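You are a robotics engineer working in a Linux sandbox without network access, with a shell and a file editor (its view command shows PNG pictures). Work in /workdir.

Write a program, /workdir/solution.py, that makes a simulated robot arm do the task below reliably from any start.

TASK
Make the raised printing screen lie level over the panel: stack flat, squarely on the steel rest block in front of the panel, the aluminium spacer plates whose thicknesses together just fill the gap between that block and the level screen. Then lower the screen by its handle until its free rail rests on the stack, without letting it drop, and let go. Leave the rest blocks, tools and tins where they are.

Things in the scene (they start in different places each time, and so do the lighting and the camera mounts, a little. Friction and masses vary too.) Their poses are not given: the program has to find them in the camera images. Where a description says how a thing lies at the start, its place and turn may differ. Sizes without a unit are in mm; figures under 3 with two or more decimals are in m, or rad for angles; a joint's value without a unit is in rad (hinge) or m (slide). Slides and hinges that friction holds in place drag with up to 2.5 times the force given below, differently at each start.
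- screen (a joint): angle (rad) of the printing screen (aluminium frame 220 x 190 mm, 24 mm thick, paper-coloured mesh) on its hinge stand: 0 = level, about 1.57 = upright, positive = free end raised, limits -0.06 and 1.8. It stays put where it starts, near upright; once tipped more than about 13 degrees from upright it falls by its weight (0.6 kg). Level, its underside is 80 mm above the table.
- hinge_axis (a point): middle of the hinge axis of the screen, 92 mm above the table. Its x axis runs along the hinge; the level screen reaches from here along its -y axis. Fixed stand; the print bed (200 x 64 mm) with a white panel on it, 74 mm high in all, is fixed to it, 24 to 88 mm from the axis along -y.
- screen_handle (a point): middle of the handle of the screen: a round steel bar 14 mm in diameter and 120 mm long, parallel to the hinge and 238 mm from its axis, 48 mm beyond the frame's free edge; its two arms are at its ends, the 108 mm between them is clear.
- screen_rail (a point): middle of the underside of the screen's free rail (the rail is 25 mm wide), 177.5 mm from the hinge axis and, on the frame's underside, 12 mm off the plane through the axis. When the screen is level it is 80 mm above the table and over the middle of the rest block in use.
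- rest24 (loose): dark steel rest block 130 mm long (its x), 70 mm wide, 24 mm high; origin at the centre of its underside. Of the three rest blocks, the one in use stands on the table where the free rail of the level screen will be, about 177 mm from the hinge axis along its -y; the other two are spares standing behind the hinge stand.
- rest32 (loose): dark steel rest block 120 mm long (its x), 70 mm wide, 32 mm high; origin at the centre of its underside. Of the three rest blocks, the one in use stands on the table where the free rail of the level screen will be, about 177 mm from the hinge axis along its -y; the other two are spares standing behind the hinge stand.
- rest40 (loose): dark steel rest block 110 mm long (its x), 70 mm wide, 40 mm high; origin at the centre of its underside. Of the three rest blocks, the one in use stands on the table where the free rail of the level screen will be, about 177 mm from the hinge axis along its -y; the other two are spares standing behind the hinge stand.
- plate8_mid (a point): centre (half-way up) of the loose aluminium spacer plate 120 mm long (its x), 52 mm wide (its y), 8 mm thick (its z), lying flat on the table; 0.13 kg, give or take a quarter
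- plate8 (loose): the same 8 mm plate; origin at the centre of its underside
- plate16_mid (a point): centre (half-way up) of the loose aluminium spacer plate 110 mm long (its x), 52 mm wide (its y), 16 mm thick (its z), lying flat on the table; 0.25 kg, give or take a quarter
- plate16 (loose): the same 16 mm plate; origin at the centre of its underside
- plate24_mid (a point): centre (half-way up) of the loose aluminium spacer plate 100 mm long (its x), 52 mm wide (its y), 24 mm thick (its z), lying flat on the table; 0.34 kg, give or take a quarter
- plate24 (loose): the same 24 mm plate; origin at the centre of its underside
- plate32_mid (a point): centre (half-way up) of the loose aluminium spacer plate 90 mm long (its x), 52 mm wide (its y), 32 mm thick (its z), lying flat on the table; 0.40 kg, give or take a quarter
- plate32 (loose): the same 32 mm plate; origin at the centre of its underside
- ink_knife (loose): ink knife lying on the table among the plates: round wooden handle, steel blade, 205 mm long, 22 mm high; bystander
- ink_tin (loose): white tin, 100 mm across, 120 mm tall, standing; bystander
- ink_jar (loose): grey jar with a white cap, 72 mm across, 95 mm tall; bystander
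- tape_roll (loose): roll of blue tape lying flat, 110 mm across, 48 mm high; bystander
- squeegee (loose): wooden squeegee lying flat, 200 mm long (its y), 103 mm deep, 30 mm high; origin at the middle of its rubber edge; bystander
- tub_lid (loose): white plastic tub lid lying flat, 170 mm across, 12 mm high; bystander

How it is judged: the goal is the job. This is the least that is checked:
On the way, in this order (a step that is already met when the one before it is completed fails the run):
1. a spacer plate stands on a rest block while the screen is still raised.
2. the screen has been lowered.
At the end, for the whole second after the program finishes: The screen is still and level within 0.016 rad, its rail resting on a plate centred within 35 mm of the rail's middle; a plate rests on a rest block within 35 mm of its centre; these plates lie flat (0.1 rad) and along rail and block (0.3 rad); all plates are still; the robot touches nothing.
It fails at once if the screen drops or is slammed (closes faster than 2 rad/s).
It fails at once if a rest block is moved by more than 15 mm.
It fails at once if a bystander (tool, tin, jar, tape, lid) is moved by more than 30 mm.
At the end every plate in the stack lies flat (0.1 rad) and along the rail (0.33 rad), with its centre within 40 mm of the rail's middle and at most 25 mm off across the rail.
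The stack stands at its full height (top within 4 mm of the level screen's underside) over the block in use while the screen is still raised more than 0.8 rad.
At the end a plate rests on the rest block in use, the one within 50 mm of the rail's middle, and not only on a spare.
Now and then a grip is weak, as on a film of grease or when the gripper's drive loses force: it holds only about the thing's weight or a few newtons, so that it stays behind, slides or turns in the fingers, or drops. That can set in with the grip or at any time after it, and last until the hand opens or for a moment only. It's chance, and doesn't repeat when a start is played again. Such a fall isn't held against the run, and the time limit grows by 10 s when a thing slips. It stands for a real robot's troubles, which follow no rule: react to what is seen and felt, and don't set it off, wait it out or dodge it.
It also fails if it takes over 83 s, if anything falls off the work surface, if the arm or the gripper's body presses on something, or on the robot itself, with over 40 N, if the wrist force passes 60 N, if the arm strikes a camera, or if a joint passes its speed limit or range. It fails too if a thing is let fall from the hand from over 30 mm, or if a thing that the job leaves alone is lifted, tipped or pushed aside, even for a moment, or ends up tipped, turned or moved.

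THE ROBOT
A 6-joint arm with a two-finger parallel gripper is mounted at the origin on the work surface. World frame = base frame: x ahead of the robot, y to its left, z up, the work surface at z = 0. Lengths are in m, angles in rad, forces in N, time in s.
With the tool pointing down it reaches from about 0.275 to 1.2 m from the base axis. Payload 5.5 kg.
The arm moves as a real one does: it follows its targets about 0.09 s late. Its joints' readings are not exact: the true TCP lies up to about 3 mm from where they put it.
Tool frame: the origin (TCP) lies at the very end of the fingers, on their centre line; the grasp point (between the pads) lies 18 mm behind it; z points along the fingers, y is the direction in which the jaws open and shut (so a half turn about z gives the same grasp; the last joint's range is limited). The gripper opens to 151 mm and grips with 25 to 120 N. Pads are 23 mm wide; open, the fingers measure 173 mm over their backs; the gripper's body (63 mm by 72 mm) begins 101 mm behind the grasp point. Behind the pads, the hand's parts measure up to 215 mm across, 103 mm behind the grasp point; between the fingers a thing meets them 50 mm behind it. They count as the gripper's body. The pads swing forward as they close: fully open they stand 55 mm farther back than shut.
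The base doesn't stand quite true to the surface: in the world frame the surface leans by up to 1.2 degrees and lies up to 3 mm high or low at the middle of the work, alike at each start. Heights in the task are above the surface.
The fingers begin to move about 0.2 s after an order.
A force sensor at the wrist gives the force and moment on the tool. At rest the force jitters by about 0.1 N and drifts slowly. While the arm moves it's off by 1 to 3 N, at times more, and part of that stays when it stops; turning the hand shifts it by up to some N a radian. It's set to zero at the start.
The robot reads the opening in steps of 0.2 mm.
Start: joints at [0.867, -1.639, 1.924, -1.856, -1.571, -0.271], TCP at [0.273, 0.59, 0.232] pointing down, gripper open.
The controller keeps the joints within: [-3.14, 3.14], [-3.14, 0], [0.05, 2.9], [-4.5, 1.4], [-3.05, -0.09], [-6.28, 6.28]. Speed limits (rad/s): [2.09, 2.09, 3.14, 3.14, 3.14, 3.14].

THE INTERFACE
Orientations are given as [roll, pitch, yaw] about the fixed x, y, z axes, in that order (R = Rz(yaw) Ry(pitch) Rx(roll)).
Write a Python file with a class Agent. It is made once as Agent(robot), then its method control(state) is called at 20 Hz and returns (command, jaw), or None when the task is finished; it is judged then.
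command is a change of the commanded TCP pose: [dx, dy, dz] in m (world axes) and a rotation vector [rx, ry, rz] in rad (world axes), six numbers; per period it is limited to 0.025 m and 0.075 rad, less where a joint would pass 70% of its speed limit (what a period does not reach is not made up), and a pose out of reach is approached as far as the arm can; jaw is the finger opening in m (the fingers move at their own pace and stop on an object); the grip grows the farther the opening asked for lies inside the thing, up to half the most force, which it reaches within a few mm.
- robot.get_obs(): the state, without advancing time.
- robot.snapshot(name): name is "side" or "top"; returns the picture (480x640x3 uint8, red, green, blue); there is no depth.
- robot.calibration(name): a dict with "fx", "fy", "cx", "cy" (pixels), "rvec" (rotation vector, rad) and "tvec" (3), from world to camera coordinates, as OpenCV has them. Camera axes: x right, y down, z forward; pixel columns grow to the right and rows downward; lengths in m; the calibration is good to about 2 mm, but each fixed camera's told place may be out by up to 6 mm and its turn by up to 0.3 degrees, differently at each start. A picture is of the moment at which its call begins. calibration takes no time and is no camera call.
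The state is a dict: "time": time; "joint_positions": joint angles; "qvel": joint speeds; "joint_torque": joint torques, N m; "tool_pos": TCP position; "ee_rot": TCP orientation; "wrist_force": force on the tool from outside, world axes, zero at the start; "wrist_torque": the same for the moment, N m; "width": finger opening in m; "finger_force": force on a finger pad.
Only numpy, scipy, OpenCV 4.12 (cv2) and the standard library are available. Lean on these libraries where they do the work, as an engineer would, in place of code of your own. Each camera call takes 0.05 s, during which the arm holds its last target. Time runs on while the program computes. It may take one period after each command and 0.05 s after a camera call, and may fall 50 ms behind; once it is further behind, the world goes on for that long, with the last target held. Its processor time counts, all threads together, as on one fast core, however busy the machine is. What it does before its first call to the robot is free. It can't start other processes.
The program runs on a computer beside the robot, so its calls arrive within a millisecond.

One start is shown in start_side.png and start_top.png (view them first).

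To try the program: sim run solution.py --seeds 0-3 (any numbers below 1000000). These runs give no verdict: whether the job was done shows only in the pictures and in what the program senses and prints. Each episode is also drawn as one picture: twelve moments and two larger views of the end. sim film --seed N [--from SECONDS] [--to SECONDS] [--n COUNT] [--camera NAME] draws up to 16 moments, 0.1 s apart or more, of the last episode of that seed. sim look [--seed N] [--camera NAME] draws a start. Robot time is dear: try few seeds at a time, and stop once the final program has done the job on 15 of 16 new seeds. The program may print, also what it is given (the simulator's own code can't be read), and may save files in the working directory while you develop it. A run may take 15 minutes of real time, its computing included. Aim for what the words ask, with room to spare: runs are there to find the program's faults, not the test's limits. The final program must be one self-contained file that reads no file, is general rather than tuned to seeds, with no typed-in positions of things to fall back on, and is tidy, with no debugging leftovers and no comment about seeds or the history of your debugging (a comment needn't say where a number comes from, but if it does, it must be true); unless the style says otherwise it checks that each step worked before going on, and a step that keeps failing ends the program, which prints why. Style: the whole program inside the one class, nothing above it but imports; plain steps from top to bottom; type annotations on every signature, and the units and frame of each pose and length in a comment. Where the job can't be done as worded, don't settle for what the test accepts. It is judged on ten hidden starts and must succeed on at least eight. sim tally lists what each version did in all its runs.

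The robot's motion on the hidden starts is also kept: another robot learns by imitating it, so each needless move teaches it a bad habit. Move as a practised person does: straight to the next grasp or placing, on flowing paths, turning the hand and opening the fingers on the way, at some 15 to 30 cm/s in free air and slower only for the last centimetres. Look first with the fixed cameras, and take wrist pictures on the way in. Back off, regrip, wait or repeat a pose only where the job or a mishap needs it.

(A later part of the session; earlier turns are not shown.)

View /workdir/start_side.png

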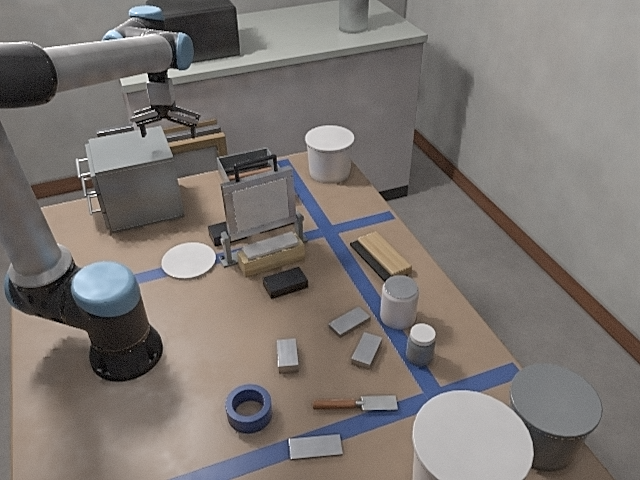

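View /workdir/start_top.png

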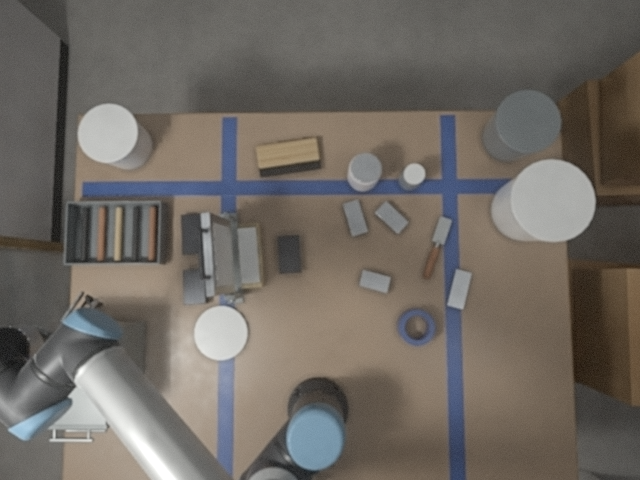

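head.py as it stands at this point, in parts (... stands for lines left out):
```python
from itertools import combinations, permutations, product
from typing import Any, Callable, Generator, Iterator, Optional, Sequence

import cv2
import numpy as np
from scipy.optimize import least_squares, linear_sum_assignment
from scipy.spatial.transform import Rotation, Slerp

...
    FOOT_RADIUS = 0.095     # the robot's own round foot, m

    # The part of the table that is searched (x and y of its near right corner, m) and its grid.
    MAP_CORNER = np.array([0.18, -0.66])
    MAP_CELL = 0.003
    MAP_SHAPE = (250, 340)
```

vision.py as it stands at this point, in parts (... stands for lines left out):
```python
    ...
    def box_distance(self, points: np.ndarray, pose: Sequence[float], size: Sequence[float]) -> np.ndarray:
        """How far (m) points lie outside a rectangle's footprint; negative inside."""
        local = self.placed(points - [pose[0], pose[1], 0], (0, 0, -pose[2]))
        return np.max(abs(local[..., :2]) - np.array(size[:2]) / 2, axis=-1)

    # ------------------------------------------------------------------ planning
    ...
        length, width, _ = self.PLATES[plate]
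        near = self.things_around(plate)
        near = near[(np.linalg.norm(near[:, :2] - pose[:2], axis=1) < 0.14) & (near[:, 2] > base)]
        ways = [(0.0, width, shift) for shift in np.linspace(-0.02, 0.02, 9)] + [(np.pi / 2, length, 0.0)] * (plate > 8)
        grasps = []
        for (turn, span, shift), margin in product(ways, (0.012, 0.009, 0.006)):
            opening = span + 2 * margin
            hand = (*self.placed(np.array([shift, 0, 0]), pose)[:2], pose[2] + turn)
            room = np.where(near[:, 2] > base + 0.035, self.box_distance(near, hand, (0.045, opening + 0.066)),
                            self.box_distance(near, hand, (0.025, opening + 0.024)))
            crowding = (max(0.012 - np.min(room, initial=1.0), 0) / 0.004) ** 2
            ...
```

```bash
cd /workdir; export OMP_NUM_THREADS=1; python3 - <<'E'
s=open('head.py').read()
s=s.replace("[0.18, -0.66]","[0.09, -0.63]").replace("(250, 340)","(285, 330)")
s+='''    # The hand. Its lengths are in the tool frame.
    LINK = 0.080            # the fingers swing on links this long, m
    GRIP = 0.006            # how far inside a plate the jaw is told to go, m
    HANDLE_DEPTH = 0.021    # the handle is held this far behind the fingertips, m
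    HANDLE_SLANT = 0.7      # the fingers meet the handle this far off the screen's plane, rad

    PERIOD = 0.05           # s
    SPEED = 0.28            # in free air, m/s
    CREEP = 0.014           # when feeling for contact, m/s
    ACCELERATION = 0.9      # m/s^2
    TURN_RATE = 1.1         # rad/s

    Command = tuple[np.ndarray, float]  # change of the TCP pose (m, rad, world axes) and jaw opening (m)

    def __init__(self, robot: Any) -> None:
        self.robot = robot
        self.cameras = {name: self.read_camera(name) for name in ("top", "side")}
        self.camera_error = {name: np.zeros(6) for name in self.cameras}
        self.stack: list[int] = []  # the plates on the block, lowest first
        self.sense(robot.get_obs())
        self.target, self.attitude, self.jaw = self.tcp, self.tcp_attitude, self.width  # as last commanded
        self.dbg = {}
        self.steps = self.job()

    def control(self, state: dict[str, Any]) -> Optional[Command]:
        self.sense(state)
        try:
            return next(self.steps, None)
        except RuntimeError as reason:
            print(f"Stopped: {reason}.")
            return None

    def sense(self, state: dict[str, Any]) -> None:
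        """Keeps the readings: TCP place (m) and attitude, wrist force (N), opening (m) and pad force (N)."""
        self.tcp = self.LEAN.inv().apply(state["tool_pos"] - self.SURFACE)
        self.tcp_attitude = self.LEAN.inv() * Rotation.from_euler("xyz", state["ee_rot"])
        self.force = self.LEAN.inv().apply(state["wrist_force"])
        self.width, self.pad_force = state["width"], state["finger_force"]

'''
open('head.py','w').write(s)
s=open('vision.py').read()
s=s.replace("return np.max(abs(local[..., :2]) - np.array(size[:2]) / 2, axis=-1)","beyond = abs(local[:, :2]) - np.array(size[:2]) / 2\n        return np.linalg.norm(np.maximum(beyond, 0), axis=1) + np.minimum(beyond.max(axis=1), 0)")
s=s.replace("(0.045, opening + 0.066)","(0.040, opening + 0.064)").replace("np.linspace(-0.02, 0.02, 9)","np.linspace(-0.03, 0.03, 13)")
open('vision.py','w').write(s)
E
cat > motion.py <<'E'
    # ------------------------------------------------------------------ the job

    def job(self) -> Iterator[Command]:
        """Look, stack plates until the gap is filled, check the stack, lower the screen, let go."""
        self.survey()
        for _ in range(7):
            if self.block + sum(self.stack) < self.LEVEL_MM:
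                plate = self.choose_plate()
                went_well = yield from self.stack_plate(plate, self.plates.pop(plate), 0.0)
            else:
                went_well = yield from self.reach_handle()
                if went_well:
                    break
                plate = self.stack.pop()
            if not went_well:
                yield from self.recover(plate)
        else:
            raise RuntimeError("the stack could not be finished")
        yield from self.grip_handle()
        height = yield from self.lower_screen()
        yield from self.leave_handle()
        if abs(height) > 0.005:
            raise RuntimeError(f"the handle came to rest {1000 * height:+.1f} mm off level")
        print(f"Done: plates {self.stack} on block {self.block}; handle at rest {1000 * height:+.1f} mm from level.")

    def stack_plate(self, plate: int, pose: np.ndarray, base: float) -> Generator[Command, None, bool]:
        """Moves a plate from `pose` on height `base` (m) onto the stack. True if it was set down as expected."""
        grasp = self.plan_grasp(plate, pose, base)
        shift, span = grasp["shift"], grasp["span"]
        tip_height = np.clip(plate / 1000 - 0.016, 0.003 if plate == 8 else 0.004, 0.010)  # above the underside, m
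        hold = tip_height - self.pad_setback(span)  # the TCP above the plate's underside, m

        # Of the equal ways to hold and lay the plate, take those with the least turning.
        yaw = self.nearest_yaw(pose[2] + grasp["turn"], self.hand_yaw(), self.block_pose[2] + grasp["turn"])
        swing = (self.block_pose[2] - pose[2] + np.pi / 2) % np.pi - np.pi / 2
        pick = self.placed(np.array([shift, 0, base + hold]), pose)
        support = (self.block + sum(self.stack)) / 1000
        place = self.placed(np.array([shift, 0, support + hold]), (*self.block_pose[:2], pose[2] + swing))

        # Pick it up.
        self.jaw = grasp["opening"]
        yield from self.travel(self.arch(pick, plate, 0.075), self.pointing_down(yaw), last=(0.02, 0.09))
        if not (yield from self.close_on(span, self.GRIP)):
            print(f"No firm grip on the {plate} mm plate.")
            return False

        # Carry it over, and feel for the top of the stack.
        def holding() -> bool:
            return self.width > span - 0.003

        hover = place + [0, 0, 0.005 if self.stack or self.block == 40 else 0.010]
        carry = self.travel(self.arch(hover, plate, 0.075), self.pointing_down(yaw + swing),
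                            last=(0.012, 0.05), end_speed=self.CREEP)
        forces = []
        for command in carry:
            forces.append(self.force[2])
            if not holding():
                print(f"The {plate} mm plate slipped out.")
                return False
            if self.force[2] - np.median(forces) > 10:
                break
            yield command
        touched = yield from self.feel_down(place[2] - 0.02, np.median(forces[-8:]))
        surprise = self.tcp[2] - place[2]
        self.dbg['felt']=(plate,round(surprise*1e3,1)); print('felt',self.dbg['felt'])
        held = holding()
        yield from self.open_to(span + 0.016)
        if not (touched and held and abs(surprise) < 0.0035):
            print(f"The {plate} mm plate went down {1000 * surprise:+.1f} mm from where it should.")
            return False
        self.stack.append(plate)
        return True

    def recover(self, plate: int) -> Iterator[Command]:
        """After a mishap with a plate: clears the view, finds the plate again and sets the stack right."""
        for _ in range(3):
            yield from self.stand_aside()
            self.take_pictures(("top", "side"), 2)
            self.plates = self.find_plates([other for other in self.PLATES if other not in self.stack])
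            if plate in self.plates:
                return
            # The plate's top face shows its height better than the dark block shows its own.
            score, pose, block = max(((*self.fit_box(self.PLATES[plate], guess, (block + sum(self.stack)) / 1000), block)
                                      for guess in self.find_rectangles([self.PLATES[plate]], (self.block + sum(self.stack) + plate) / 1000, 8)
                                      if np.linalg.norm(guess[:2] - self.block_pose[:2]) < 0.06
                                      for block in ([self.block] if self.stack else self.BLOCKS)),
                                     key=lambda fit: fit[0], default=(0.0, None, None))
            print('recover',score,pose,block)
            if score < 0.5:
                print(f"The {plate} mm plate does not lie flat anywhere; going on without it.")
                return
            self.block = block
            if self.is_square(pose):
                self.stack.append(plate)
                return
            if (yield from self.stack_plate(plate, pose, (self.block + sum(self.stack)) / 1000)):
                return
        raise RuntimeError(f"the {plate} mm plate could not be set squarely on the stack")

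    def is_square(self, pose: np.ndarray) -> bool:
        """Whether a plate at this pose lies squarely over the block."""
        along, across, _ = self.placed(np.append(pose[:2] - self.block_pose[:2], 0), (0, 0, -self.block_pose[2]))
        return abs(along) < 0.012 and abs(across) < 0.008 and abs(np.sin(pose[2] - self.block_pose[2])) < 0.1

    def stand_aside(self) -> Iterator[Command]:
        """Lets go and draws the hand back towards the base, where it hides nothing from the cameras."""
        yield from self.open_to(max(self.jaw, self.width + 0.016))
        aside = np.append(0.31 * self.block_pose[:2] / np.linalg.norm(self.block_pose[:2]), 0.16)
        yield from self.travel(self.arch(aside, 0, 0.075)[:-1], self.pointing_down(self.hand_yaw()))
        yield from self.wait(0.1)

    def on_handle(self, angle: float, give: np.ndarray) -> tuple[np.ndarray, Rotation]:
        """The TCP's place (m) and attitude that hold the handle at a screen angle (rad).

        The hand turns with the screen, slanted so that one finger ends up under the bar. `give` is
        how far the hand has yielded along the hinge and away from it (m).
        """
        bar = self.on_screen((*self.stand[:3], angle), np.array([give[0], self.HANDLE_RADIUS + give[1], 0]))
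        hinge_axis = np.array([np.cos(self.stand[2]), np.sin(self.stand[2]), 0])
        tilt = Rotation.from_rotvec((np.pi / 2 - angle - self.HANDLE_SLANT) * hinge_axis)
        attitude = tilt * self.pointing_down(self.handle_yaw)
        return bar + attitude.apply([0, 0, self.HANDLE_DEPTH]), attitude

    def reach_handle(self) -> Generator[Command, None, bool]:
        """Goes up and over to the handle, checking the stack on the way. False if the stack is not right."""
        self.handle_yaw = self.nearest_yaw(self.stand[2], self.hand_yaw(), self.hand_yaw())
        grip, attitude = self.on_handle(self.stand[3], np.zeros(2))
        behind = grip + attitude.apply([0, 0, -0.095])
        over = self.placed(np.array([0, -0.13, behind[2] + 0.01]), self.stand)
        checked = False
        for command in self.travel([self.target + [0, 0, 0.09], over, behind, grip], attitude, last=(0.025, 0.09)):
            if not checked and self.tcp[2] > 0.25:
                checked, self.jaw = True, 0.06
                self.take_pictures(("side",), 1)
                top = self.PLATES[self.stack[-1]]
                score, pose = self.fit_box(top, self.block_pose, self.LEVEL_MM / 1000 - top[2])
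                print('check',round(score,2),np.round((pose-self.block_pose)*1e3,1))
                if score < 0.4 or not self.is_square(pose):
                    print("The top plate is not where it should be.")
                    return False
            yield command
        return True

    def grip_handle(self) -> Iterator[Command]:
        """Closes on the handle, once more if the grip is not firm."""
        for _ in range(3):
            if (yield from self.close_on(0.014, 0.002)):
                return
            print("No firm grip on the handle.")
            yield from self.open_to(0.04)
        raise RuntimeError("the handle could not be gripped")

    def lower_screen(self) -> Generator[Command, None, float]:
        """Swings the screen down until its rail lands. Returns the handle's height above level (m)."""
        angle, rate, give, rest = self.stand[3], 0.0, np.zeros(2), self.force
        creep = self.CREEP / self.HANDLE_RADIUS
        lifts = []
        while angle > -0.04:
            if self.width < 0.008:
                raise RuntimeError("the handle slipped out of the fingers")
            if angle < 0.06:
                lifts.append(self.force[2])
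                if self.force[2] - np.median(lifts) > 4:
                    break
            # Yield to any pull along the hinge or the radius, beyond what the sensor's drift explains.
            origin, *axes = self.on_screen((*self.stand[:3], angle), np.array([[0, 0, 0], [1, 0, 0], [0, 1, 0]]))
            pull = (axes - origin) @ (self.force - rest)
            give = np.clip(give + 2e-5 * (pull - np.clip(pull, -4, 4)), -0.008, 0.008)
            rate = min(rate + 2.0 * self.PERIOD, 0.8, np.sqrt(creep ** 2 + 2 * 1.2 * max(angle - 0.035, 0)))
            angle -= rate * self.PERIOD
            yield self.aim(*self.on_handle(angle, give))
        else:
            raise RuntimeError("the rail did not land on the stack")
        print('give',give)
        height = (self.tcp - self.tcp_attitude.apply([0, 0, self.HANDLE_DEPTH]))[2] - self.HINGE_Z
        yield self.aim(self.tcp, self.tcp_attitude)
        return float(height)

    def leave_handle(self) -> Iterator[Command]:
        """Opens the fingers and draws them off the handle."""
        yield from self.open_to(0.036)
        yield from self.travel([self.target + self.attitude.apply([0, 0, -0.07])], self.attitude)
        yield from self.wait(0.1)

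    # ------------------------------------------------------------------ moving

    def aim(self, place: np.ndarray, attitude: Rotation) -> Command:
        """The command that takes the TCP's target to this place (m) and attitude."""
        change = self.LEAN.apply([place - self.target, (attitude * self.attitude.inv()).as_rotvec()])
        self.target, self.attitude = place, attitude
        return change.ravel(), self.jaw

    def wait(self, seconds: float) -> Iterator[Command]:
        for _ in range(round(seconds / self.PERIOD)):
            yield self.aim(self.target, self.attitude)

    @staticmethod
    def pointing_down(yaw: float) -> Rotation:
        return Rotation.from_euler("xyz", [np.pi, 0, yaw])

    def hand_yaw(self) -> float:
        return float(self.attitude.as_euler("xyz")[2])

    @staticmethod
    def nearest_yaw(yaw: float, start: float, _next: float) -> float:
        """Of the hand's two equal yaws (rad) for a grasp, the one nearer to `start`."""
        return start + (yaw - start + np.pi / 2) % np.pi - np.pi / 2

    def pad_setback(self, opening: float) -> float:
        """How far (m) the fingertips stand behind the TCP at an opening (m)."""
        return self.LINK - np.sqrt(self.LINK ** 2 - (opening / 2) ** 2)

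    def arch(self, goal: np.ndarray, plate: int, reach: float) -> list[np.ndarray]:
        """Waypoints (m) up, across and down to `goal`, passing over all that is within `reach` (m) of the way."""
        start = self.target
        line = np.linspace(start[:2], goal[:2], 30)
        stack = self.box_points((0.12, 0.052, (self.block + sum(self.stack)) / 1000), self.block_pose)
        things = np.concatenate([self.things_around(plate), stack])
        near = np.linalg.norm(things[:, None, :2] - line, axis=2).min(axis=1) < reach
        height = max(things[near, 2].max(initial=0.04) + 0.045, min(start[2], goal[2]) + 0.02, goal[2] + 0.035 * (plate > 0))
        down = [np.append(goal[:2], height), goal]

        # The raised screen is passed over where the way crosses the line of its hinge.
        sides = self.placed(np.array([start, goal]) - [*self.stand[:2], 0], (0, 0, -self.stand[2]))[:, 1]
        if sides[0] > -0.1:
            over = self.HINGE_Z + self.HANDLE_RADIUS + 0.055
            shares = np.clip((sides[0] - np.array([0.16, -0.14])) / (sides[0] - sides[1]), 0, 1)
            return [np.append(start[:2] + share * (goal - start)[:2], over) for share in shares] + [np.append(goal[:2], height + 0.04), goal]
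        return [np.append(start[:2], max(height, start[2]))] + down

    def travel(self, waypoints: Sequence[np.ndarray], attitude: Rotation, last: tuple[float, float] = (0.0, 0.0),
               end_speed: float = 0.0) -> Iterator[Command]:
        """Flows through waypoints (m) with rounded corners, turning to `attitude` in free air.

        Over the final `last[0]` m the speed is at most `last[1]` m/s, and it ends at `end_speed` m/s.
        """
        corners = [self.target]
        for point in waypoints:
            if np.linalg.norm(point - corners[-1]) > 1e-4:
                corners.append(point)
        pieces, share = [corners[:1]], np.linspace(0, 1, 25)[:, None]
        for before, corner, after in zip(corners, corners[1:], corners[2:]):
            entry, leave = (corner + (end - corner) * min(0.49, 0.1 / np.linalg.norm(end - corner)) for end in (before, after))
            pieces.append((1 - share) ** 2 * entry + 2 * share * (1 - share) * corner + share ** 2 * leave)
        curve = np.concatenate(pieces + [corners[-1:]])
        reached = np.append(0, np.cumsum(np.linalg.norm(np.diff(curve, axis=0), axis=1)))
        along, step = np.linspace(0, reached[-1], int(reached[-1] / 0.001) + 3, retstep=True)
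        path = interp1d(reached, curve, axis=0)(along)

        # The hand turns only between the first rise and the last descent.
        first, final = (0.55 * min(np.linalg.norm(a - b), 0.08) for a, b in (corners[:2], corners[-2:]))
        progress = np.interp(along, [first, max(along[-1] - final, first + 0.01)], [0, 1])
        progress = 0.5 * progress + 0.5 * progress ** 2 * (3 - 2 * progress)
        progress = gaussian_filter1d(progress, 4, mode="nearest")
        progress = (progress - progress[0]) / max(progress[-1] - progress[0], 1e-9)
        turning = np.gradient(progress, step) * (attitude * self.attitude.inv()).magnitude()
        bending = np.linalg.norm(gaussian_filter1d(np.gradient(np.gradient(path, step, axis=0), step, axis=0), 3, axis=0), axis=1)
        speed = np.minimum(np.sqrt(self.ACCELERATION / (bending + 1e-6)), self.TURN_RATE / (turning + 1e-6)).clip(max=self.SPEED)
        speed[along > along[-1] - last[0]] = speed[along > along[-1] - last[0]].clip(max=last[1])
        speed[0], speed[-1] = 0.0, end_speed
        speed = np.sqrt(np.min(speed ** 2 + 2 * self.ACCELERATION * abs(along[:, None] - along), axis=1))
        times = np.append(0, np.cumsum(2 * step / (speed[:-1] + speed[1:])))

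        ticks = np.linspace(0, times[-1], int(times[-1] / self.PERIOD) + 2)[1:]
        attitudes = Slerp([0, 1], Rotation.concatenate([self.attitude, attitude]))(np.interp(ticks, times, progress).clip(0, 1))
        for place, turn in zip(interp1d(times, path, axis=0)(ticks), attitudes):
            yield self.aim(place, turn)

    def feel_down(self, lowest: float, free_force: float) -> Generator[Command, None, bool]:
        """Creeps down until the upward force rises above `free_force` (N), at most to height `lowest` (m)."""
        while self.force[2] - free_force < 5:
            if self.target[2] < lowest:
                return False
            yield self.aim(self.target - [0, 0, self.CREEP * self.PERIOD], self.attitude)
        yield self.aim(np.append(self.target[:2], self.tcp[2]), self.attitude)
        return True

    def close_on(self, span: float, squeeze: float) -> Generator[Command, None, bool]:
        """Closes on something `span` (m) wide, asking for `squeeze` (m) less. True once it is firmly held."""
        self.jaw = span - squeeze
        for _ in range(24):
            before = self.width
            yield from self.wait(self.PERIOD)
            if self.pad_force > 15 and abs(self.width - before) < 0.0005 and abs(self.width - span) < 0.003:
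                return True
        return False

    def open_to(self, opening: float) -> Iterator[Command]:
        """Opens the fingers to `opening` (m), and waits until they are nearly there."""
        self.jaw = opening
        for _ in range(30):
            if self.width > opening - 0.008:
                return
            yield from self.wait(self.PERIOD)
        raise RuntimeError("the fingers did not open")

E
sed -i 's/^from scipy.optimize/from scipy.interpolate import interp1d\nfrom scipy.ndimage import gaussian_filter1d\nfrom scipy.optimize/; s/combinations, permutations, product/combinations, product/' head.py
cat > logtail.py <<'E'

import pickle as _pk
_A=Agent
class Agent(_A):
    def control(s,st):
        c=_A.control(s,st)
        s.__dict__.setdefault('log',[]).append(dict(t=st['time'],tcp=s.tcp,tg=s.target,f=s.force,w=s.width,pf=s.pad_force,jaw=s.jaw,q=st['joint_positions'],tq=st['wrist_torque'],re=(s.attitude*s.tcp_attitude.inv()).magnitude()))
        if c is None:
            n='t%d'%(abs(s.robot.calibration('top')['tvec'][0])*1e9);print('FILE',n)
            _pk.dump(dict(log=s.log,stand=s.stand,block=s.block_pose,end={k:s.robot.snapshot(k) for k in('top','side')},cams=s.cameras,err=s.camera_error),open(f'/workdir/logs/{n}.pkl','wb'))
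        return c
E
mkdir -p logs; cat > dev.sh <<'E'
cat ${SRC:-head.py motion.py vision.py} logtail.py > dev.py
sim run dev.py --seeds $1 | awk '/^seed/{s=$2; sub(":","",s)} /FILE/{system("mv logs/"$2".pkl logs/"s".pkl");next} {print}'
E
cat > show.py <<'E'
import pickle,sys,numpy as np
np.set_printoptions(precision=1,suppress=True,linewidth=200,floatmode='fixed')
L=pickle.load(open(f'logs/{sys.argv[1]}.pkl','rb'))['log'];a,b,k=float(sys.argv[2]),float(sys.argv[3]),int(sys.argv[4])
for r in L[::k]:
    if a<=r['t']<=b: print('%.2f'%r['t'],r['tcp']*1e3,(r['tg']-r['tcp'])*1e3,'F',r['f'],'w %.1f/%.0f pf %.1f re %.3f'%(r['w']*1e3,r['jaw']*1e3,r['pf'],r['re']))
E
bash dev.sh 0; python3 show.py 0 0 99 2
```

```text
seed 0: ran (22.92 s, 1.52 s of it while the program computed)
  peaks (forces smoothed over 0.04 s; joint_speed as a share of its limit): {'wrist_N': 34.97, 'joint_speed': 0.43}
  printed:
    felt (16, np.float64(0.5))
    felt (32, np.float64(0.4))
    check 0.9 [-0.3 -1.1 13.9]
    give [-0.00317707 -0.00110258]
    Done: plates [16, 32] on block 32; handle at rest -1.0 mm from level.
seed 0 drawn, picture: /workdir/pics/film_52_0.png
1 run
0.00 [269.7 587.0 237.3] [ 0.2 -0.9  0.6] F [0.0 0.0 0.0] w 150.8/76 pf 0.0 re 0.000
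1.82 [269.8 586.3 237.7] [ 1.5 -7.7  5.0] F [-0.1  1.3 -0.6] w 150.8/76 pf 0.0 re 0.000
1.93 [270.8 580.7 241.1] [  3.4 -17.0  11.1] F [ 0.5  2.0 -1.1] w 150.8/76 pf 0.0 re 0.000
2.02 [273.3 567.7 249.2] [  5.1 -25.9  17.0] F [ 0.3  1.9 -1.6] w 140.7/76 pf 0.0 re 0.006
2.12 [277.2 547.8 262.0] [  5.7 -29.2  19.0] F [-1.2  1.0 -0.1] w 126.8/76 pf 0.0 re 0.020
2.23 [281.7 524.9 277.0] [  5.6 -29.6  18.9] F [-1.0 -0.3  0.4] w 109.6/76 pf 0.0 re 0.025
2.33 [286.2 501.7 292.0] [  5.5 -29.6  18.8] F [-0.1  1.5  0.5] w 89.5/76 pf 0.0 re 0.028
2.42 [290.7 478.4 306.8] [  5.5 -29.6  18.8] F [-0.3  0.4 -1.2] w 76.2/76 pf 0.0 re 0.031
2.52 [295.2 455.2 321.7] [  5.6 -29.7  18.4] F [-2.0 -0.2 -0.3] w 76.0/76 pf 0.0 re 0.034
2.62 [299.7 431.8 336.3] [  5.7 -30.7  16.6] F [-0.4 -0.1  0.1] w 76.0/76 pf 0.0 re 0.036
2.73 [304.3 407.7 349.7] [  5.9 -31.9  14.1] F [ 0.1  1.5 -1.4] w 76.0/76 pf 0.0 re 0.038
2.83 [309.2 382.6 361.1] [  6.1 -33.0  11.3] F [-1.4  1.3  0.5] w 76.0/76 pf 0.0 re 0.040
2.92 [314.2 356.7 370.3] [  6.2 -33.8   8.5] F [0.3 0.1 0.2] w 76.0/76 pf 0.0 re 0.042
3.02 [319.3 330.2 377.3] [  6.3 -34.4   5.6] F [-1.7 -1.2  2.5] w 76.0/76 pf 0.0 re 0.043
3.12 [324.5 303.1 382.0] [  6.4 -34.7   2.8] F [-1.5  0.6  0.0] w 76.0/76 pf 0.0 re 0.045
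3.23 [329.8 275.8 384.6] [  6.4 -34.8   0.4] F [-1.9 -1.3  0.7] w 76.0/76 pf 0.0 re 0.046
3.33 [335.0 248.4 385.2] [  6.5 -34.9  -0.2] F [-0.4 -1.3 -0.5] w 76.0/76 pf 0.0 re 0.048
3.42 [340.2 221.0 385.1] [  6.6 -34.9  -0.1] F [-3.0  0.1  0.8] w 76.0/76 pf 0.0 re 0.049
3.52 [345.5 193.5 385.1] [  6.5 -34.9  -0.1] F [-1.4  0.1 -1.0] w 76.0/76 pf 0.0 re 0.050
3.62 [350.7 166.1 385.1] [  6.5 -34.9  -0.2] F [-3.3 -0.4 -1.9] w 76.0/76 pf 0.0 re 0.050
3.73 [356.0 138.6 385.0] [  6.5 -34.8  -1.6] F [-4.0 -0.1  0.4] w 76.0/76 pf 0.0 re 0.051
3.83 [361.4 111.2 384.0] [  6.4 -34.6  -4.4] F [-1.2 -0.4  0.8] w 76.0/76 pf 0.0 re 0.051
3.92 [366.6  84.0 380.8] [  6.3 -34.2  -7.2] F [-3.5  0.2 -0.3] w 76.0/76 pf 0.0 re 0.052
4.03 [371.8  57.0 375.4] [  6.1 -33.5 -10.1] F [-4.0  0.8  0.7] w 76.0/76 pf 0.0 re 0.052
4.12 [376.8  30.7 367.8] [  6.0 -32.6 -12.8] F [-3.3 -2.2 -0.2] w 76.0/76 pf 0.0 re 0.052
4.22 [381.8   5.0 357.9] [  5.8 -31.4 -15.5] F [-3.3 -2.0  1.0] w 76.0/76 pf 0.0 re 0.052
4.33 [386.5 -19.8 346.0] [  5.6 -30.2 -17.8] F [-4.5 -0.6  0.7] w 76.0/76 pf 0.0 re 0.051
4.42 [391.1 -43.7 332.3] [  5.4 -29.6 -18.8] F [-5.2 -0.8 -0.3] w 76.0/76 pf 0.0 re 0.051
4.53 [395.6 -67.0 317.5] [  5.5 -29.6 -18.9] F [-3.4  0.6 -0.9] w 76.0/76 pf 0.0 re 0.050
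4.62 [400.0 -90.3 302.7] [  5.5 -29.6 -18.8] F [-3.0 -1.7 -0.2] w 76.0/76 pf 0.0 re 0.049
4.72 [ 404.5 -113.6  287.9] [  5.5 -29.6 -18.9] F [-4.1 -1.1  0.1] w 76.0/76 pf 0.0 re 0.048
4.83 [ 409.0 -136.9  273.2] [  5.5 -29.6 -18.9] F [-4.2 -1.2 -1.2] w 76.0/76 pf 0.0 re 0.047
4.92 [ 413.4 -160.1  258.3] [  5.5 -29.6 -18.8] F [-4.3 -1.1  0.9] w 76.0/76 pf 0.0 re 0.045
5.03 [ 417.9 -183.4  243.6] [  5.5 -29.6 -18.9] F [-4.1 -1.7 -0.6] w 76.0/76 pf 0.0 re 0.044
5.12 [ 422.4 -206.8  228.8] [  5.5 -29.6 -18.9] F [-7.2 -1.8 -1.2] w 76.0/76 pf 0.0 re 0.042
5.22 [ 426.9 -230.1  214.1] [  5.5 -29.6 -18.9] F [-3.6 -3.4 -0.1] w 76.0/76 pf 0.0 re 0.041
5.33 [ 431.3 -253.3  199.2] [  5.6 -29.6 -18.9] F [-5.5 -1.9 -1.4] w 76.0/76 pf 0.0 re 0.039
5.42 [ 435.8 -276.6  184.4] [  5.5 -29.2 -19.5] F [-5.8 -1.4 -0.7] w 76.0/76 pf 0.0 re 0.037
5.53 [ 440.2 -299.7  169.3] [  5.1 -27.4 -21.9] F [-5.6 -2.7  1.7] w 76.0/76 pf 0.0 re 0.034
5.62 [ 444.4 -321.5  152.3] [  4.6 -24.5 -25.2] F [-6.1 -2.4  0.6] w 76.0/76 pf 0.0 re 0.032
5.72 [ 448.2 -341.2  132.8] [  3.6 -19.6 -29.2] F [-4.3 -4.4  1.7] w 76.0/76 pf 0.0 re 0.029
5.83 [ 451.3 -357.2  110.3] [  2.1 -11.8 -33.2] F [-4.8 -4.9  1.2] w 76.0/76 pf 0.0 re 0.027
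5.92 [ 453.2 -367.3   84.5] [  0.4  -2.7 -34.8] F [-4.3 -4.3  2.5] w 76.0/76 pf 0.0 re 0.023
6.03 [ 453.7 -370.1   57.1] [ -0.1   0.1 -27.8] F [-5.4 -2.7  0.1] w 76.0/76 pf 0.0 re 0.009
6.12 [ 453.4 -369.8   34.3] [  0.2  -0.2 -16.7] F [-6.0 -2.2 -1.7] w 76.0/76 pf 0.0 re 0.001
6.22 [ 453.4 -369.7   20.2] [  0.2  -0.4 -11.6] F [-6.3 -3.7 -0.6] w 76.0/76 pf 0.0 re 0.001
6.33 [ 453.5 -369.9   10.9] [  0.1  -0.1 -10.1] F [-6.4 -3.2  0.9] w 76.0/76 pf 0.0 re 0.000
6.42 [ 453.5 -369.9    2.8] [ 0.1 -0.2 -3.2] F [-6.3 -2.9 -1.9] w 76.0/46 pf 0.0 re 0.000
6.53 [ 453.4 -369.7   -0.4] [ 0.2 -0.4  0.1] F [-6.0 -2.9 -0.6] w 76.0/46 pf 0.0 re 0.001
6.62 [ 453.5 -370.0   -0.4] [ 0.1 -0.1  0.1] F [-5.8 -2.7  0.1] w 76.0/46 pf 0.0 re 0.000
6.72 [ 453.6 -370.1   -0.3] [-0.0 -0.0 -0.0] F [-5.5 -2.7 -0.1] w 61.7/46 pf 0.0 re 0.000
6.83 [ 454.0 -370.6    0.3] [-0.4  0.5 -0.6] F [-5.8 -1.3  9.0] w 49.4/46 pf 62.3 re 0.001
6.92 [ 454.0 -370.6    0.3] [-0.4  0.5  3.7] F [-5.4 -2.8  4.7] w 49.4/46 pf 62.0 re 0.001
7.03 [ 453.4 -369.7    2.5] [ 0.2 -0.4 14.6] F [-5.7 -2.9 -4.3] w 49.4/46 pf 62.8 re 0.001
7.12 [ 453.2 -369.5   12.8] [ 0.4 -0.6 25.3] F [-6.2 -2.2 -3.2] w 49.4/46 pf 62.9 re 0.002
7.22 [ 453.3 -369.5   31.5] [ 0.8  1.9 23.8] F [-5.6 -2.4 -2.2] w 49.4/46 pf 62.8 re 0.009
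7.33 [ 454.0 -368.6   50.9] [ 2.0 11.6 17.2] F [-5.1 -4.1 -0.9] w 49.4/46 pf 62.8 re 0.017
7.42 [ 455.6 -360.2   64.9] [ 4.3 24.4 13.1] F [-7.1 -4.5 -1.2] w 49.4/46 pf 62.8 re 0.029
7.53 [ 458.9 -342.0   75.5] [ 5.8 32.8  7.6] F [-5.9 -3.9 -1.3] w 49.4/46 pf 62.8 re 0.041
7.62 [ 463.6 -316.6   81.9] [ 6.0 34.3  2.9] F [-6.6 -3.2 -2.5] w 49.4/46 pf 62.8 re 0.047
7.72 [ 468.4 -289.5   84.4] [ 6.2 34.3  0.6] F [-6.9 -2.3 -2.5] w 49.4/46 pf 62.8 re 0.052
7.83 [ 473.3 -262.4   85.0] [ 6.2 34.3  0.0] F [-5.5 -2.3 -2.7] w 49.4/46 pf 62.8 re 0.055
7.92 [ 478.1 -235.3   84.9] [ 6.2 34.2  0.1] F [-6.6 -1.6 -0.4] w 49.4/46 pf 62.8 re 0.057
8.03 [ 483.1 -208.2   84.9] [ 6.2 34.2  0.1] F [-6.3 -3.6 -3.6] w 49.4/46 pf 62.8 re 0.057
8.12 [ 488.0 -181.2   84.9] [ 6.2 34.2  0.1] F [-7.3 -4.0 -1.4] w 49.4/46 pf 62.8 re 0.056
8.22 [ 492.9 -154.1   84.9] [ 6.3 34.2  0.1] F [-6.8 -3.6 -1.1] w 49.4/46 pf 62.8 re 0.053
8.32 [ 497.9 -127.1   84.9] [ 6.2 34.2 -0.4] F [-6.1 -6.7 -1.2] w 49.4/46 pf 62.8 re 0.049
8.43 [ 502.8 -100.0   84.5] [ 6.2 34.2 -2.0] F [-6.5 -5.4 -0.9] w 49.4/46 pf 62.8 re 0.043
8.53 [507.8 -73.1  83.0] [ 5.6 31.3 -4.8] F [-6.5 -3.2 -2.4] w 49.4/46 pf 62.8 re 0.034
8.62 [512.3 -48.1  79.4] [ 3.8 20.8 -7.9] F [-5.8 -5.0 -2.5] w 49.4/46 pf 62.8 re 0.020
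8.72 [515.3 -30.9  73.3] [  1.5   7.7 -11.6] F [-4.8 -2.7 -0.8] w 49.4/46 pf 62.8 re 0.008
8.82 [516.6 -23.9  64.6] [  0.1   0.7 -11.4] F [-5.9 -3.5 -2.9] w 49.4/46 pf 62.8 re 0.001
8.93 [516.4 -23.0  55.0] [ 0.4 -0.3 -6.7] F [-6.9 -5.3 -2.7] w 49.4/46 pf 62.8 re 0.001
9.03 [516.5 -23.1  49.4] [ 0.3 -0.2 -6.0] F [-6.3 -5.5 -1.6] w 49.4/46 pf 62.8 re 0.001
9.12 [516.5 -23.2  44.5] [ 0.2 -0.1 -3.6] F [-6.0 -5.3 -1.9] w 49.4/46 pf 62.8 re 0.001
9.22 [516.4 -23.1  41.2] [ 0.3 -0.2 -1.7] F [-6.4 -5.3 -2.8] w 49.4/46 pf 62.8 re 0.001
9.32 [516.5 -23.1  39.7] [ 0.2 -0.2 -1.6] F [-6.0 -5.1 -1.9] w 49.4/46 pf 62.8 re 0.001
9.43 [516.6 -23.1  38.4] [ 0.2 -0.1 -1.6] F [-6.2 -5.1 -1.7] w 49.4/46 pf 62.8 re 0.000
9.53 [516.6 -23.1  37.0] [ 0.2 -0.1 -1.6] F [-6.1 -5.1 -2.2] w 49.4/46 pf 62.8 re 0.000
9.62 [516.6 -23.2  35.6] [ 0.2 -0.1 -1.7] F [-5.7 -5.2 -1.7] w 49.4/46 pf 62.8 re 0.000
9.72 [516.6 -23.1  34.2] [ 0.2 -0.1 -1.6] F [-6.4 -5.3 -2.3] w 49.4/46 pf 62.8 re 0.000
9.82 [516.6 -23.2  32.8] [ 0.2 -0.1 -1.6] F [-5.9 -5.3 -2.0] w 49.4/46 pf 62.8 re 0.000
9.93 [517.3 -23.4  32.2] [-0.5  0.2  0.0] F [-8.5 -4.1 14.9] w 49.4/68 pf 64.5 re 0.001
10.03 [517.0 -23.4  32.3] [-0.3  0.1 -0.2] F [-6.0 -5.2  0.6] w 49.4/68 pf 63.1 re 0.001
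10.12 [517.0 -23.3  32.4] [-0.2  0.1 -0.2] F [-5.8 -5.4  1.1] w 49.4/68 pf 63.1 re 0.000
10.22 [516.8 -23.2  32.2] [ 0.0 -0.0  1.1] F [-6.4 -5.2  0.3] w 63.6/76 pf 0.0 re 0.000
10.32 [516.6 -23.1  32.9] [ 0.1 -0.1  9.1] F [-6.0 -5.4 -1.3] w 68.0/76 pf 0.0 re 0.000
10.43 [516.3 -23.0  39.2] [ 0.4 -0.2 20.2] F [-6.0 -5.1 -1.9] w 68.0/76 pf 0.0 re 0.001
10.53 [516.4 -23.1  54.0] [ 1.4 -2.7 20.9] F [-6.3 -5.3  0.2] w 76.0/76 pf 0.0 re 0.008
10.62 [517.6 -25.0  70.9] [  4.4 -10.9  14.4] F [-5.8 -4.5  1.2] w 76.0/76 pf 0.0 re 0.018
10.72 [521.0 -33.0  82.7] [  9.2 -22.7   8.9] F [-6.3 -3.8  1.1] w 76.0/76 pf 0.0 re 0.034
10.82 [528.2 -50.1  90.3] [ 12.6 -31.1   2.7] F [-7.2 -5.4  0.5] w 76.0/76 pf 0.0 re 0.051
10.93 [538.3 -74.2  93.0] [ 12.3 -30.8  -4.1] F [-5.5 -7.0  0.4] w 76.0/76 pf 0.0 re 0.053
11.03 [548.4 -98.7  90.6] [  8.5 -21.6 -11.4] F [-5.0 -8.7  1.9] w 76.0/76 pf 0.0 re 0.039
11.12 [ 555.7 -116.5   82.4] [  4.5 -11.8 -18.1] F [-6.3 -8.1  1.2] w 76.0/76 pf 0.0 re 0.028
11.22 [ 559.9 -126.7   68.8] [  1.1  -3.5 -25.4] F [-5.6 -6.9  1.4] w 76.0/76 pf 0.0 re 0.018
11.32 [ 561.3 -130.2   49.6] [ -0.3   0.0 -21.5] F [-7.1 -7.6 -0.4] w 76.0/76 pf 0.0 re 0.004
11.43 [ 560.7 -130.0   31.8] [  0.3  -0.1 -12.9] F [-6.0 -7.6 -3.5] w 76.0/76 pf 0.0 re 0.001
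11.53 [ 560.8 -130.0   21.1] [  0.2  -0.1 -11.1] F [-6.3 -6.4 -1.0] w 76.0/76 pf 0.0 re 0.001
11.62 [ 560.9 -130.1   12.4] [ 0.1 -0.1 -6.7] F [-6.4 -6.8  0.1] w 76.0/76 pf 0.0 re 0.000
11.72 [ 560.7 -129.9    6.5] [ 0.3 -0.2 -0.8] F [-5.9 -6.6 -0.8] w 76.0/46 pf 0.0 re 0.001
11.82 [ 560.8 -130.0    5.5] [ 0.2 -0.2  0.2] F [-6.1 -6.3  0.0] w 76.0/46 pf 0.0 re 0.001
11.93 [ 561.0 -130.1    5.6] [ 0.0 -0.1  0.0] F [-5.9 -6.3 -0.2] w 69.7/46 pf 0.0 re 0.000
12.03 [ 561.0 -130.1    5.7] [ 0.0 -0.0 -0.0] F [-7.4 -0.6  7.0] w 53.8/46 pf 4.0 re 0.000
12.12 [ 561.5 -130.4    6.1] [-0.5  0.2  0.6] F [-7.1 -5.3  8.0] w 50.0/46 pf 64.2 re 0.001
12.22 [ 561.0 -130.1    6.5] [ 0.0 -0.0  8.7] F [-6.2 -6.2 -5.2] w 50.0/46 pf 63.0 re 0.000
12.32 [ 560.3 -129.7   12.2] [ 0.7 -0.5 20.0] F [-6.2 -5.7 -6.0] w 50.0/46 pf 63.0 re 0.002
12.43 [ 560.2 -129.7   26.7] [ 0.7 -0.2 29.0] F [-6.9 -5.3 -5.9] w 50.0/46 pf 63.0 re 0.005
12.53 [ 560.4 -129.6   48.6] [-1.6  4.7 24.9] F [-6.3 -5.3 -3.0] w 50.0/46 pf 63.0 re 0.021
12.62 [ 559.6 -126.4   68.8] [-5.5 13.0 16.7] F [-5.7 -7.5 -2.0] w 50.0/46 pf 63.0 re 0.029
12.72 [ 555.6 -116.8   82.4] [-9.6 22.8 10.0] F [-5.5 -8.4 -2.1] w 50.0/46 pf 63.0 re 0.042
12.82 [548.5 -99.5  90.7] [-12.9  30.6   2.9] F [-5.7 -7.9 -2.5] w 50.0/46 pf 63.0 re 0.055
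12.93 [538.6 -75.7  93.4] [-12.7  30.4  -1.9] F [-5.8 -6.9 -3.3] w 50.0/46 pf 62.9 re 0.050
13.03 [528.5 -51.5  92.1] [-9.1 21.9 -5.7] F [-6.3 -5.2 -3.0] w 50.0/46 pf 62.9 re 0.031
13.12 [520.9 -33.4  87.7] [-4.1 10.0 -9.6] F [-7.6 -2.9 -1.9] w 50.0/46 pf 62.9 re 0.014
13.22 [517.2 -24.6  80.3] [ -0.5   1.4 -10.3] F [-7.2 -3.4 -3.0] w 50.0/46 pf 63.0 re 0.004
13.32 [516.3 -23.0  71.7] [ 0.4 -0.3 -6.5] F [-6.0 -5.4 -4.7] w 50.0/46 pf 63.0 re 0.001
13.43 [516.3 -23.0  66.1] [ 0.4 -0.3 -5.8] F [-6.0 -4.6 -3.2] w 50.0/46 pf 63.0 re 0.001
13.53 [516.4 -23.1  61.4] [ 0.3 -0.1 -3.4] F [-6.5 -4.8 -4.2] w 50.0/46 pf 63.0 re 0.001
13.62 [516.3 -23.0  58.1] [ 0.5 -0.2 -1.5] F [-6.5 -5.2 -4.4] w 50.0/46 pf 63.0 re 0.001
13.72 [516.4 -23.1  56.6] [ 0.3 -0.2 -1.5] F [-6.5 -5.2 -3.7] w 50.0/46 pf 63.0 re 0.001
13.82 [516.5 -23.1  55.3] [ 0.3 -0.2 -1.5] F [-6.4 -5.3 -3.7] w 50.0/46 pf 63.0 re 0.001
13.93 [516.7 -23.2  54.1] [ 0.1 -0.1  0.0] F [-8.5 -4.4 10.4] w 50.0/46 pf 64.1 re 0.000
14.03 [517.3 -23.4  54.2] [-0.5  0.2 -0.1] F [-5.8 -5.6  0.6] w 50.0/68 pf 63.4 re 0.001
14.12 [516.9 -23.3  54.2] [-0.2  0.1 -0.1] F [-5.8 -5.2  0.2] w 50.0/68 pf 63.3 re 0.000
14.22 [516.8 -23.2  54.1] [ 0.0 -0.0 -0.0] F [-6.4 -4.9  0.0] w 56.3/68 pf 0.0 re 0.000
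14.32 [516.7 -23.2  54.1] [ 0.0 -0.1  4.4] F [-6.3 -5.0 -0.6] w 67.8/68 pf 0.0 re 0.000
14.43 [516.5 -23.1  57.0] [ 0.2 -0.1 14.7] F [-6.5 -5.2 -2.2] w 68.0/68 pf 0.0 re 0.001
14.53 [516.3 -23.0  67.5] [ 0.5 -0.2 26.2] F [-5.9 -4.8 -1.5] w 68.0/68 pf 0.0 re 0.001
14.62 [516.4 -23.1  87.1] [ 0.5  0.6 34.2] F [-6.7 -6.5 -1.9] w 68.0/68 pf 0.0 re 0.018
14.72 [516.8 -22.8 113.6] [ 0.5  2.9 35.3] F [-6.5 -7.4  0.2] w 68.0/68 pf 0.0 re 0.033
14.82 [517.2 -20.8 141.4] [ 0.4  4.4 35.0] F [-7.9 -5.2  0.2] w 68.0/68 pf 0.0 re 0.041
14.93 [517.7 -17.5 169.0] [ 0.6  5.2 34.8] F [-6.5 -6.9 -0.9] w 68.0/68 pf 0.0 re 0.047
15.03 [518.2 -13.5 196.4] [ 0.6  5.8 34.7] F [-7.1 -6.4 -0.9] w 68.0/68 pf 0.0 re 0.052
15.12 [518.8  -9.1 223.8] [ 0.7  6.1 34.6] F [-7.0 -5.0  0.1] w 68.0/68 pf 0.0 re 0.056
15.22 [519.4  -4.3 251.0] [ 0.8  6.1 34.6] F [-5.9 -4.6  0.0] w 68.0/60 pf 0.0 re 0.059
15.38 [519.9   1.0 279.8] [ 1.0  6.0 33.1] F [-6.1 -7.5 -2.4] w 68.0/60 pf 0.0 re 0.057
15.47 [520.5   5.6 305.2] [ 1.6  9.4 34.1] F [-6.2 -6.2  0.6] w 68.0/60 pf 0.0 re 0.060
15.57 [521.8  12.7 332.2] [ 2.5 15.0 31.6] F [-7.0 -7.6  1.0] w 61.7/60 pf 0.0 re 0.060
15.68 [523.7  24.1 357.3] [ 3.7 21.5 24.9] F [-4.8 -6.7  0.8] w 60.1/60 pf 0.0 re 0.056
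15.78 [526.8  40.8 377.8] [ 4.6 26.7 14.7] F [-5.7 -5.4  2.3] w 60.1/60 pf 0.0 re 0.050
15.88 [530.6  61.5 390.3] [ 5.7 32.4  4.6] F [-5.7 -6.5  1.6] w 60.1/60 pf 0.0 re 0.050
15.97 [535.2  86.6 394.9] [ 6.0 34.2 -3.1] F [-6.1 -5.1  1.3] w 60.1/60 pf 0.0 re 0.047
16.07 [540.1 113.5 393.0] [ 4.9 27.6 -8.0] F [-5.0 -4.5  1.9] w 60.1/60 pf 0.0 re 0.035
16.18 [544.2 135.9 386.9] [  2.5  14.5 -11.6] F [-6.0 -2.9  1.3] w 60.1/60 pf 0.0 re 0.021
16.27 [546.5 148.3 377.8] [  0.2   2.1 -15.1] F [-5.5 -4.0  0.8] w 60.1/60 pf 0.0 re 0.015
16.38 [546.9 150.8 366.1] [ -2.0  -9.9 -20.0] F [-6.4 -4.5  1.6] w 60.1/60 pf 0.0 re 0.016
16.48 [545.7 143.9 350.8] [ -2.3 -11.5 -16.9] F [-6.4 -4.6  0.2] w 60.1/60 pf 0.0 re 0.004
16.57 [543.7 134.7 336.6] [ -1.2  -7.4 -10.2] F [-6.9 -6.3 -0.7] w 60.1/60 pf 0.0 re 0.001
16.68 [542.6 128.7 328.2] [-1.1 -6.4 -9.1] F [-6.6 -4.9  1.3] w 60.1/60 pf 0.0 re 0.001
16.77 [541.8 123.7 321.0] [-1.1 -5.7 -8.3] F [-6.8 -5.2  1.2] w 60.1/60 pf 0.0 re 0.000
16.88 [540.9 119.1 314.5] [-0.4 -1.8 -2.6] F [-5.9 -6.3  0.3] w 60.1/12 pf 0.0 re 0.000
16.98 [540.5 117.4 311.9] [ 0.1 -0.1 -0.0] F [-6.5 -5.8  0.3] w 60.1/12 pf 0.0 re 0.001
17.07 [540.6 117.3 311.9] [ 0.0 -0.0  0.0] F [-6.2 -5.5  0.9] w 60.1/12 pf 0.0 re 0.000
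17.18 [540.6 117.3 311.9] [ 0.0 -0.0 -0.0] F [-6.2 -5.5  0.8] w 45.8/12 pf 0.0 re 0.000
17.27 [540.6 117.3 311.9] [-0.0 -0.0 -0.0] F [-6.2 -5.5  0.8] w 29.6/12 pf 0.0 re 0.000
17.38 [540.5 117.5 311.8] [ 0.1 -0.2  0.1] F [-6.0 -4.2 -4.5] w 13.7/12 pf 2.3 re 0.000
17.48 [540.5 117.4 311.8] [-0.2 -1.1 -0.1] F [-7.0 -5.2  0.6] w 12.6/12 pf 22.4 re 0.005
17.57 [540.4 116.7 311.6] [-1.0 -5.9 -0.9] F [-8.2 -2.6  2.6] w 12.6/12 pf 22.8 re 0.027
17.68 [539.6 112.5 310.8] [ -2.0 -11.3  -2.1] F [-10.0  -1.7   4.0] w 12.6/12 pf 22.9 re 0.052
17.77 [537.9 104.1 309.1] [ -2.8 -16.6  -4.0] F [-10.9  -2.0   3.1] w 12.6/12 pf 22.9 re 0.077
17.88 [535.4  91.5 305.8] [ -3.4 -20.5  -6.5] F [-10.7  -1.3   2.5] w 12.6/12 pf 22.8 re 0.097
17.98 [532.2  75.6 300.6] [ -3.3 -20.7  -8.3] F [-12.9  -2.0   1.4] w 12.6/12 pf 22.5 re 0.101
18.07 [529.0  59.5 293.8] [ -3.1 -20.0  -9.9] F [-12.1  -1.8  -0.5] w 12.6/12 pf 22.4 re 0.101
18.18 [525.9  43.9 285.7] [ -2.8 -19.1 -11.4] F [-13.4  -3.7  -2.1] w 12.6/12 pf 22.4 re 0.101
18.27 [522.9  29.0 276.3] [ -2.5 -18.2 -12.8] F [-13.9  -3.2  -0.7] w 12.6/12 pf 22.4 re 0.101
18.38 [520.0  15.0 265.7] [ -2.2 -17.1 -14.1] F [-14.0  -2.2   0.8] w 12.6/12 pf 22.4 re 0.101
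18.48 [517.4   1.8 254.1] [ -2.0 -15.9 -15.3] F [-15.9  -2.9  -1.9] w 12.6/12 pf 22.4 re 0.101
18.57 [514.8 -10.5 241.4] [ -1.7 -14.6 -16.5] F [-17.3  -2.0  -0.6] w 12.6/12 pf 22.3 re 0.101
18.68 [512.5 -21.6 227.8] [ -1.5 -13.3 -17.5] F [-16.0  -2.2  -1.6] w 12.6/12 pf 22.3 re 0.101
18.77 [510.3 -31.7 213.3] [ -1.1 -11.9 -18.4] F [-15.5  -1.5  -0.8] w 12.6/12 pf 22.2 re 0.101
18.88 [508.4 -40.6 198.1] [ -0.9 -10.4 -19.3] F [-15.8   1.4  -3.1] w 12.6/12 pf 22.1 re 0.101
18.98 [506.8 -48.2 182.2] [ -0.6  -8.9 -20.1] F [-16.1   0.1  -3.9] w 12.6/12 pf 22.1 re 0.101
19.07 [505.4 -54.5 165.7] [ -0.3  -7.3 -20.7] F [-16.5   0.9  -4.6] w 12.6/12 pf 22.0 re 0.101
19.18 [504.3 -59.6 148.9] [ -0.1  -5.5 -20.6] F [-14.6   2.2  -2.5] w 12.6/12 pf 21.9 re 0.098
19.27 [503.5 -63.2 132.0] [  0.3  -3.6 -18.0] F [-13.3   2.3  -4.7] w 12.6/12 pf 21.9 re 0.084
19.38 [502.9 -65.2 117.1] [  0.7  -2.2 -14.6] F [-11.2   2.6  -5.5] w 12.6/12 pf 21.8 re 0.068
19.48 [502.6 -66.1 104.9] [  0.9  -1.4 -11.1] F [-11.6   2.5  -4.7] w 12.6/12 pf 21.8 re 0.051
19.57 [502.6 -66.5  95.5] [ 0.9 -0.9 -7.5] F [-10.7   1.9  -4.0] w 12.6/12 pf 21.9 re 0.035
19.68 [502.5 -66.4  89.1] [ 0.9 -0.8 -3.5] F [-11.3   2.1  -4.7] w 12.6/12 pf 22.0 re 0.017
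19.77 [502.5 -66.3  85.6] [ 0.9 -0.8 -1.4] F [-11.4   1.3  -3.5] w 12.6/12 pf 22.1 re 0.008
19.88 [502.5 -66.2  84.2] [ 0.8 -0.8 -1.2] F [-12.4   0.6  -3.3] w 12.6/12 pf 22.1 re 0.007
19.98 [502.5 -66.1  83.0] [ 0.8 -0.8 -1.3] F [-11.7   0.4  -2.8] w 12.6/12 pf 22.2 re 0.007
20.07 [502.6 -66.1  81.7] [ 0.7 -0.7 -1.4] F [-11.0   0.8  -3.1] w 12.6/12 pf 22.2 re 0.007
20.18 [502.5 -66.0  80.4] [ 0.7 -0.7 -1.4] F [-10.9   0.2  -2.5] w 12.6/12 pf 22.2 re 0.007
20.27 [502.5 -65.9  79.1] [ 0.7 -0.6 -1.4] F [-10.6  -0.1  -3.0] w 12.6/12 pf 22.2 re 0.007
20.38 [502.5 -65.8  77.9] [ 0.7 -0.7 -1.4] F [-10.9  -1.2  -1.3] w 12.6/12 pf 22.5 re 0.007
20.48 [502.6 -65.8  77.4] [-0.0 -0.1  0.1] F [-24.9  -5.5  35.7] w 12.6/36 pf 26.6 re 0.003
20.57 [502.4 -65.6  77.7] [ 0.2 -0.2 -0.2] F [-11.7  -3.5   8.9] w 12.6/36 pf 23.6 re 0.001
20.68 [502.5 -65.7  77.8] [ 0.1 -0.2 -0.2] F [-10.4  -3.8   7.7] w 12.6/36 pf 23.5 re 0.000
20.77 [502.6 -65.8  77.6] [-0.0 -0.1 -0.1] F [-6.0 -4.7 -0.7] w 26.9/36 pf 0.0 re 0.000
20.88 [502.6 -65.9  77.6] [-0.5 -2.9  2.4] F [-5.8 -4.3 -1.0] w 35.9/36 pf 0.0 re 0.000
20.98 [502.0 -67.7  79.2] [ -1.6 -10.0   8.2] F [-5.2 -3.8 -2.2] w 35.9/36 pf 0.0 re 0.001
21.07 [500.7 -74.7  85.3] [ -3.0 -17.6  14.6] F [-5.0 -3.6 -2.0] w 35.9/36 pf 0.0 re 0.001
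21.18 [498.3 -87.8  96.3] [ -3.3 -19.2  16.0] F [-5.6 -4.6 -1.2] w 35.9/36 pf 0.0 re 0.001
21.27 [ 495.8 -103.2  109.1] [ -2.4 -12.6  10.7] F [-5.9 -4.9  0.5] w 35.9/36 pf 0.0 re 0.000
21.38 [ 494.1 -113.9  118.0] [-1.2 -4.9  4.3] F [-6.7 -5.4  0.2] w 35.9/36 pf 0.0 re 0.001
21.48 [ 493.2 -118.5  121.9] [-0.4 -0.3  0.4] F [-6.3 -5.3 -0.1] w 35.9/36 pf 0.0 re 0.001
```

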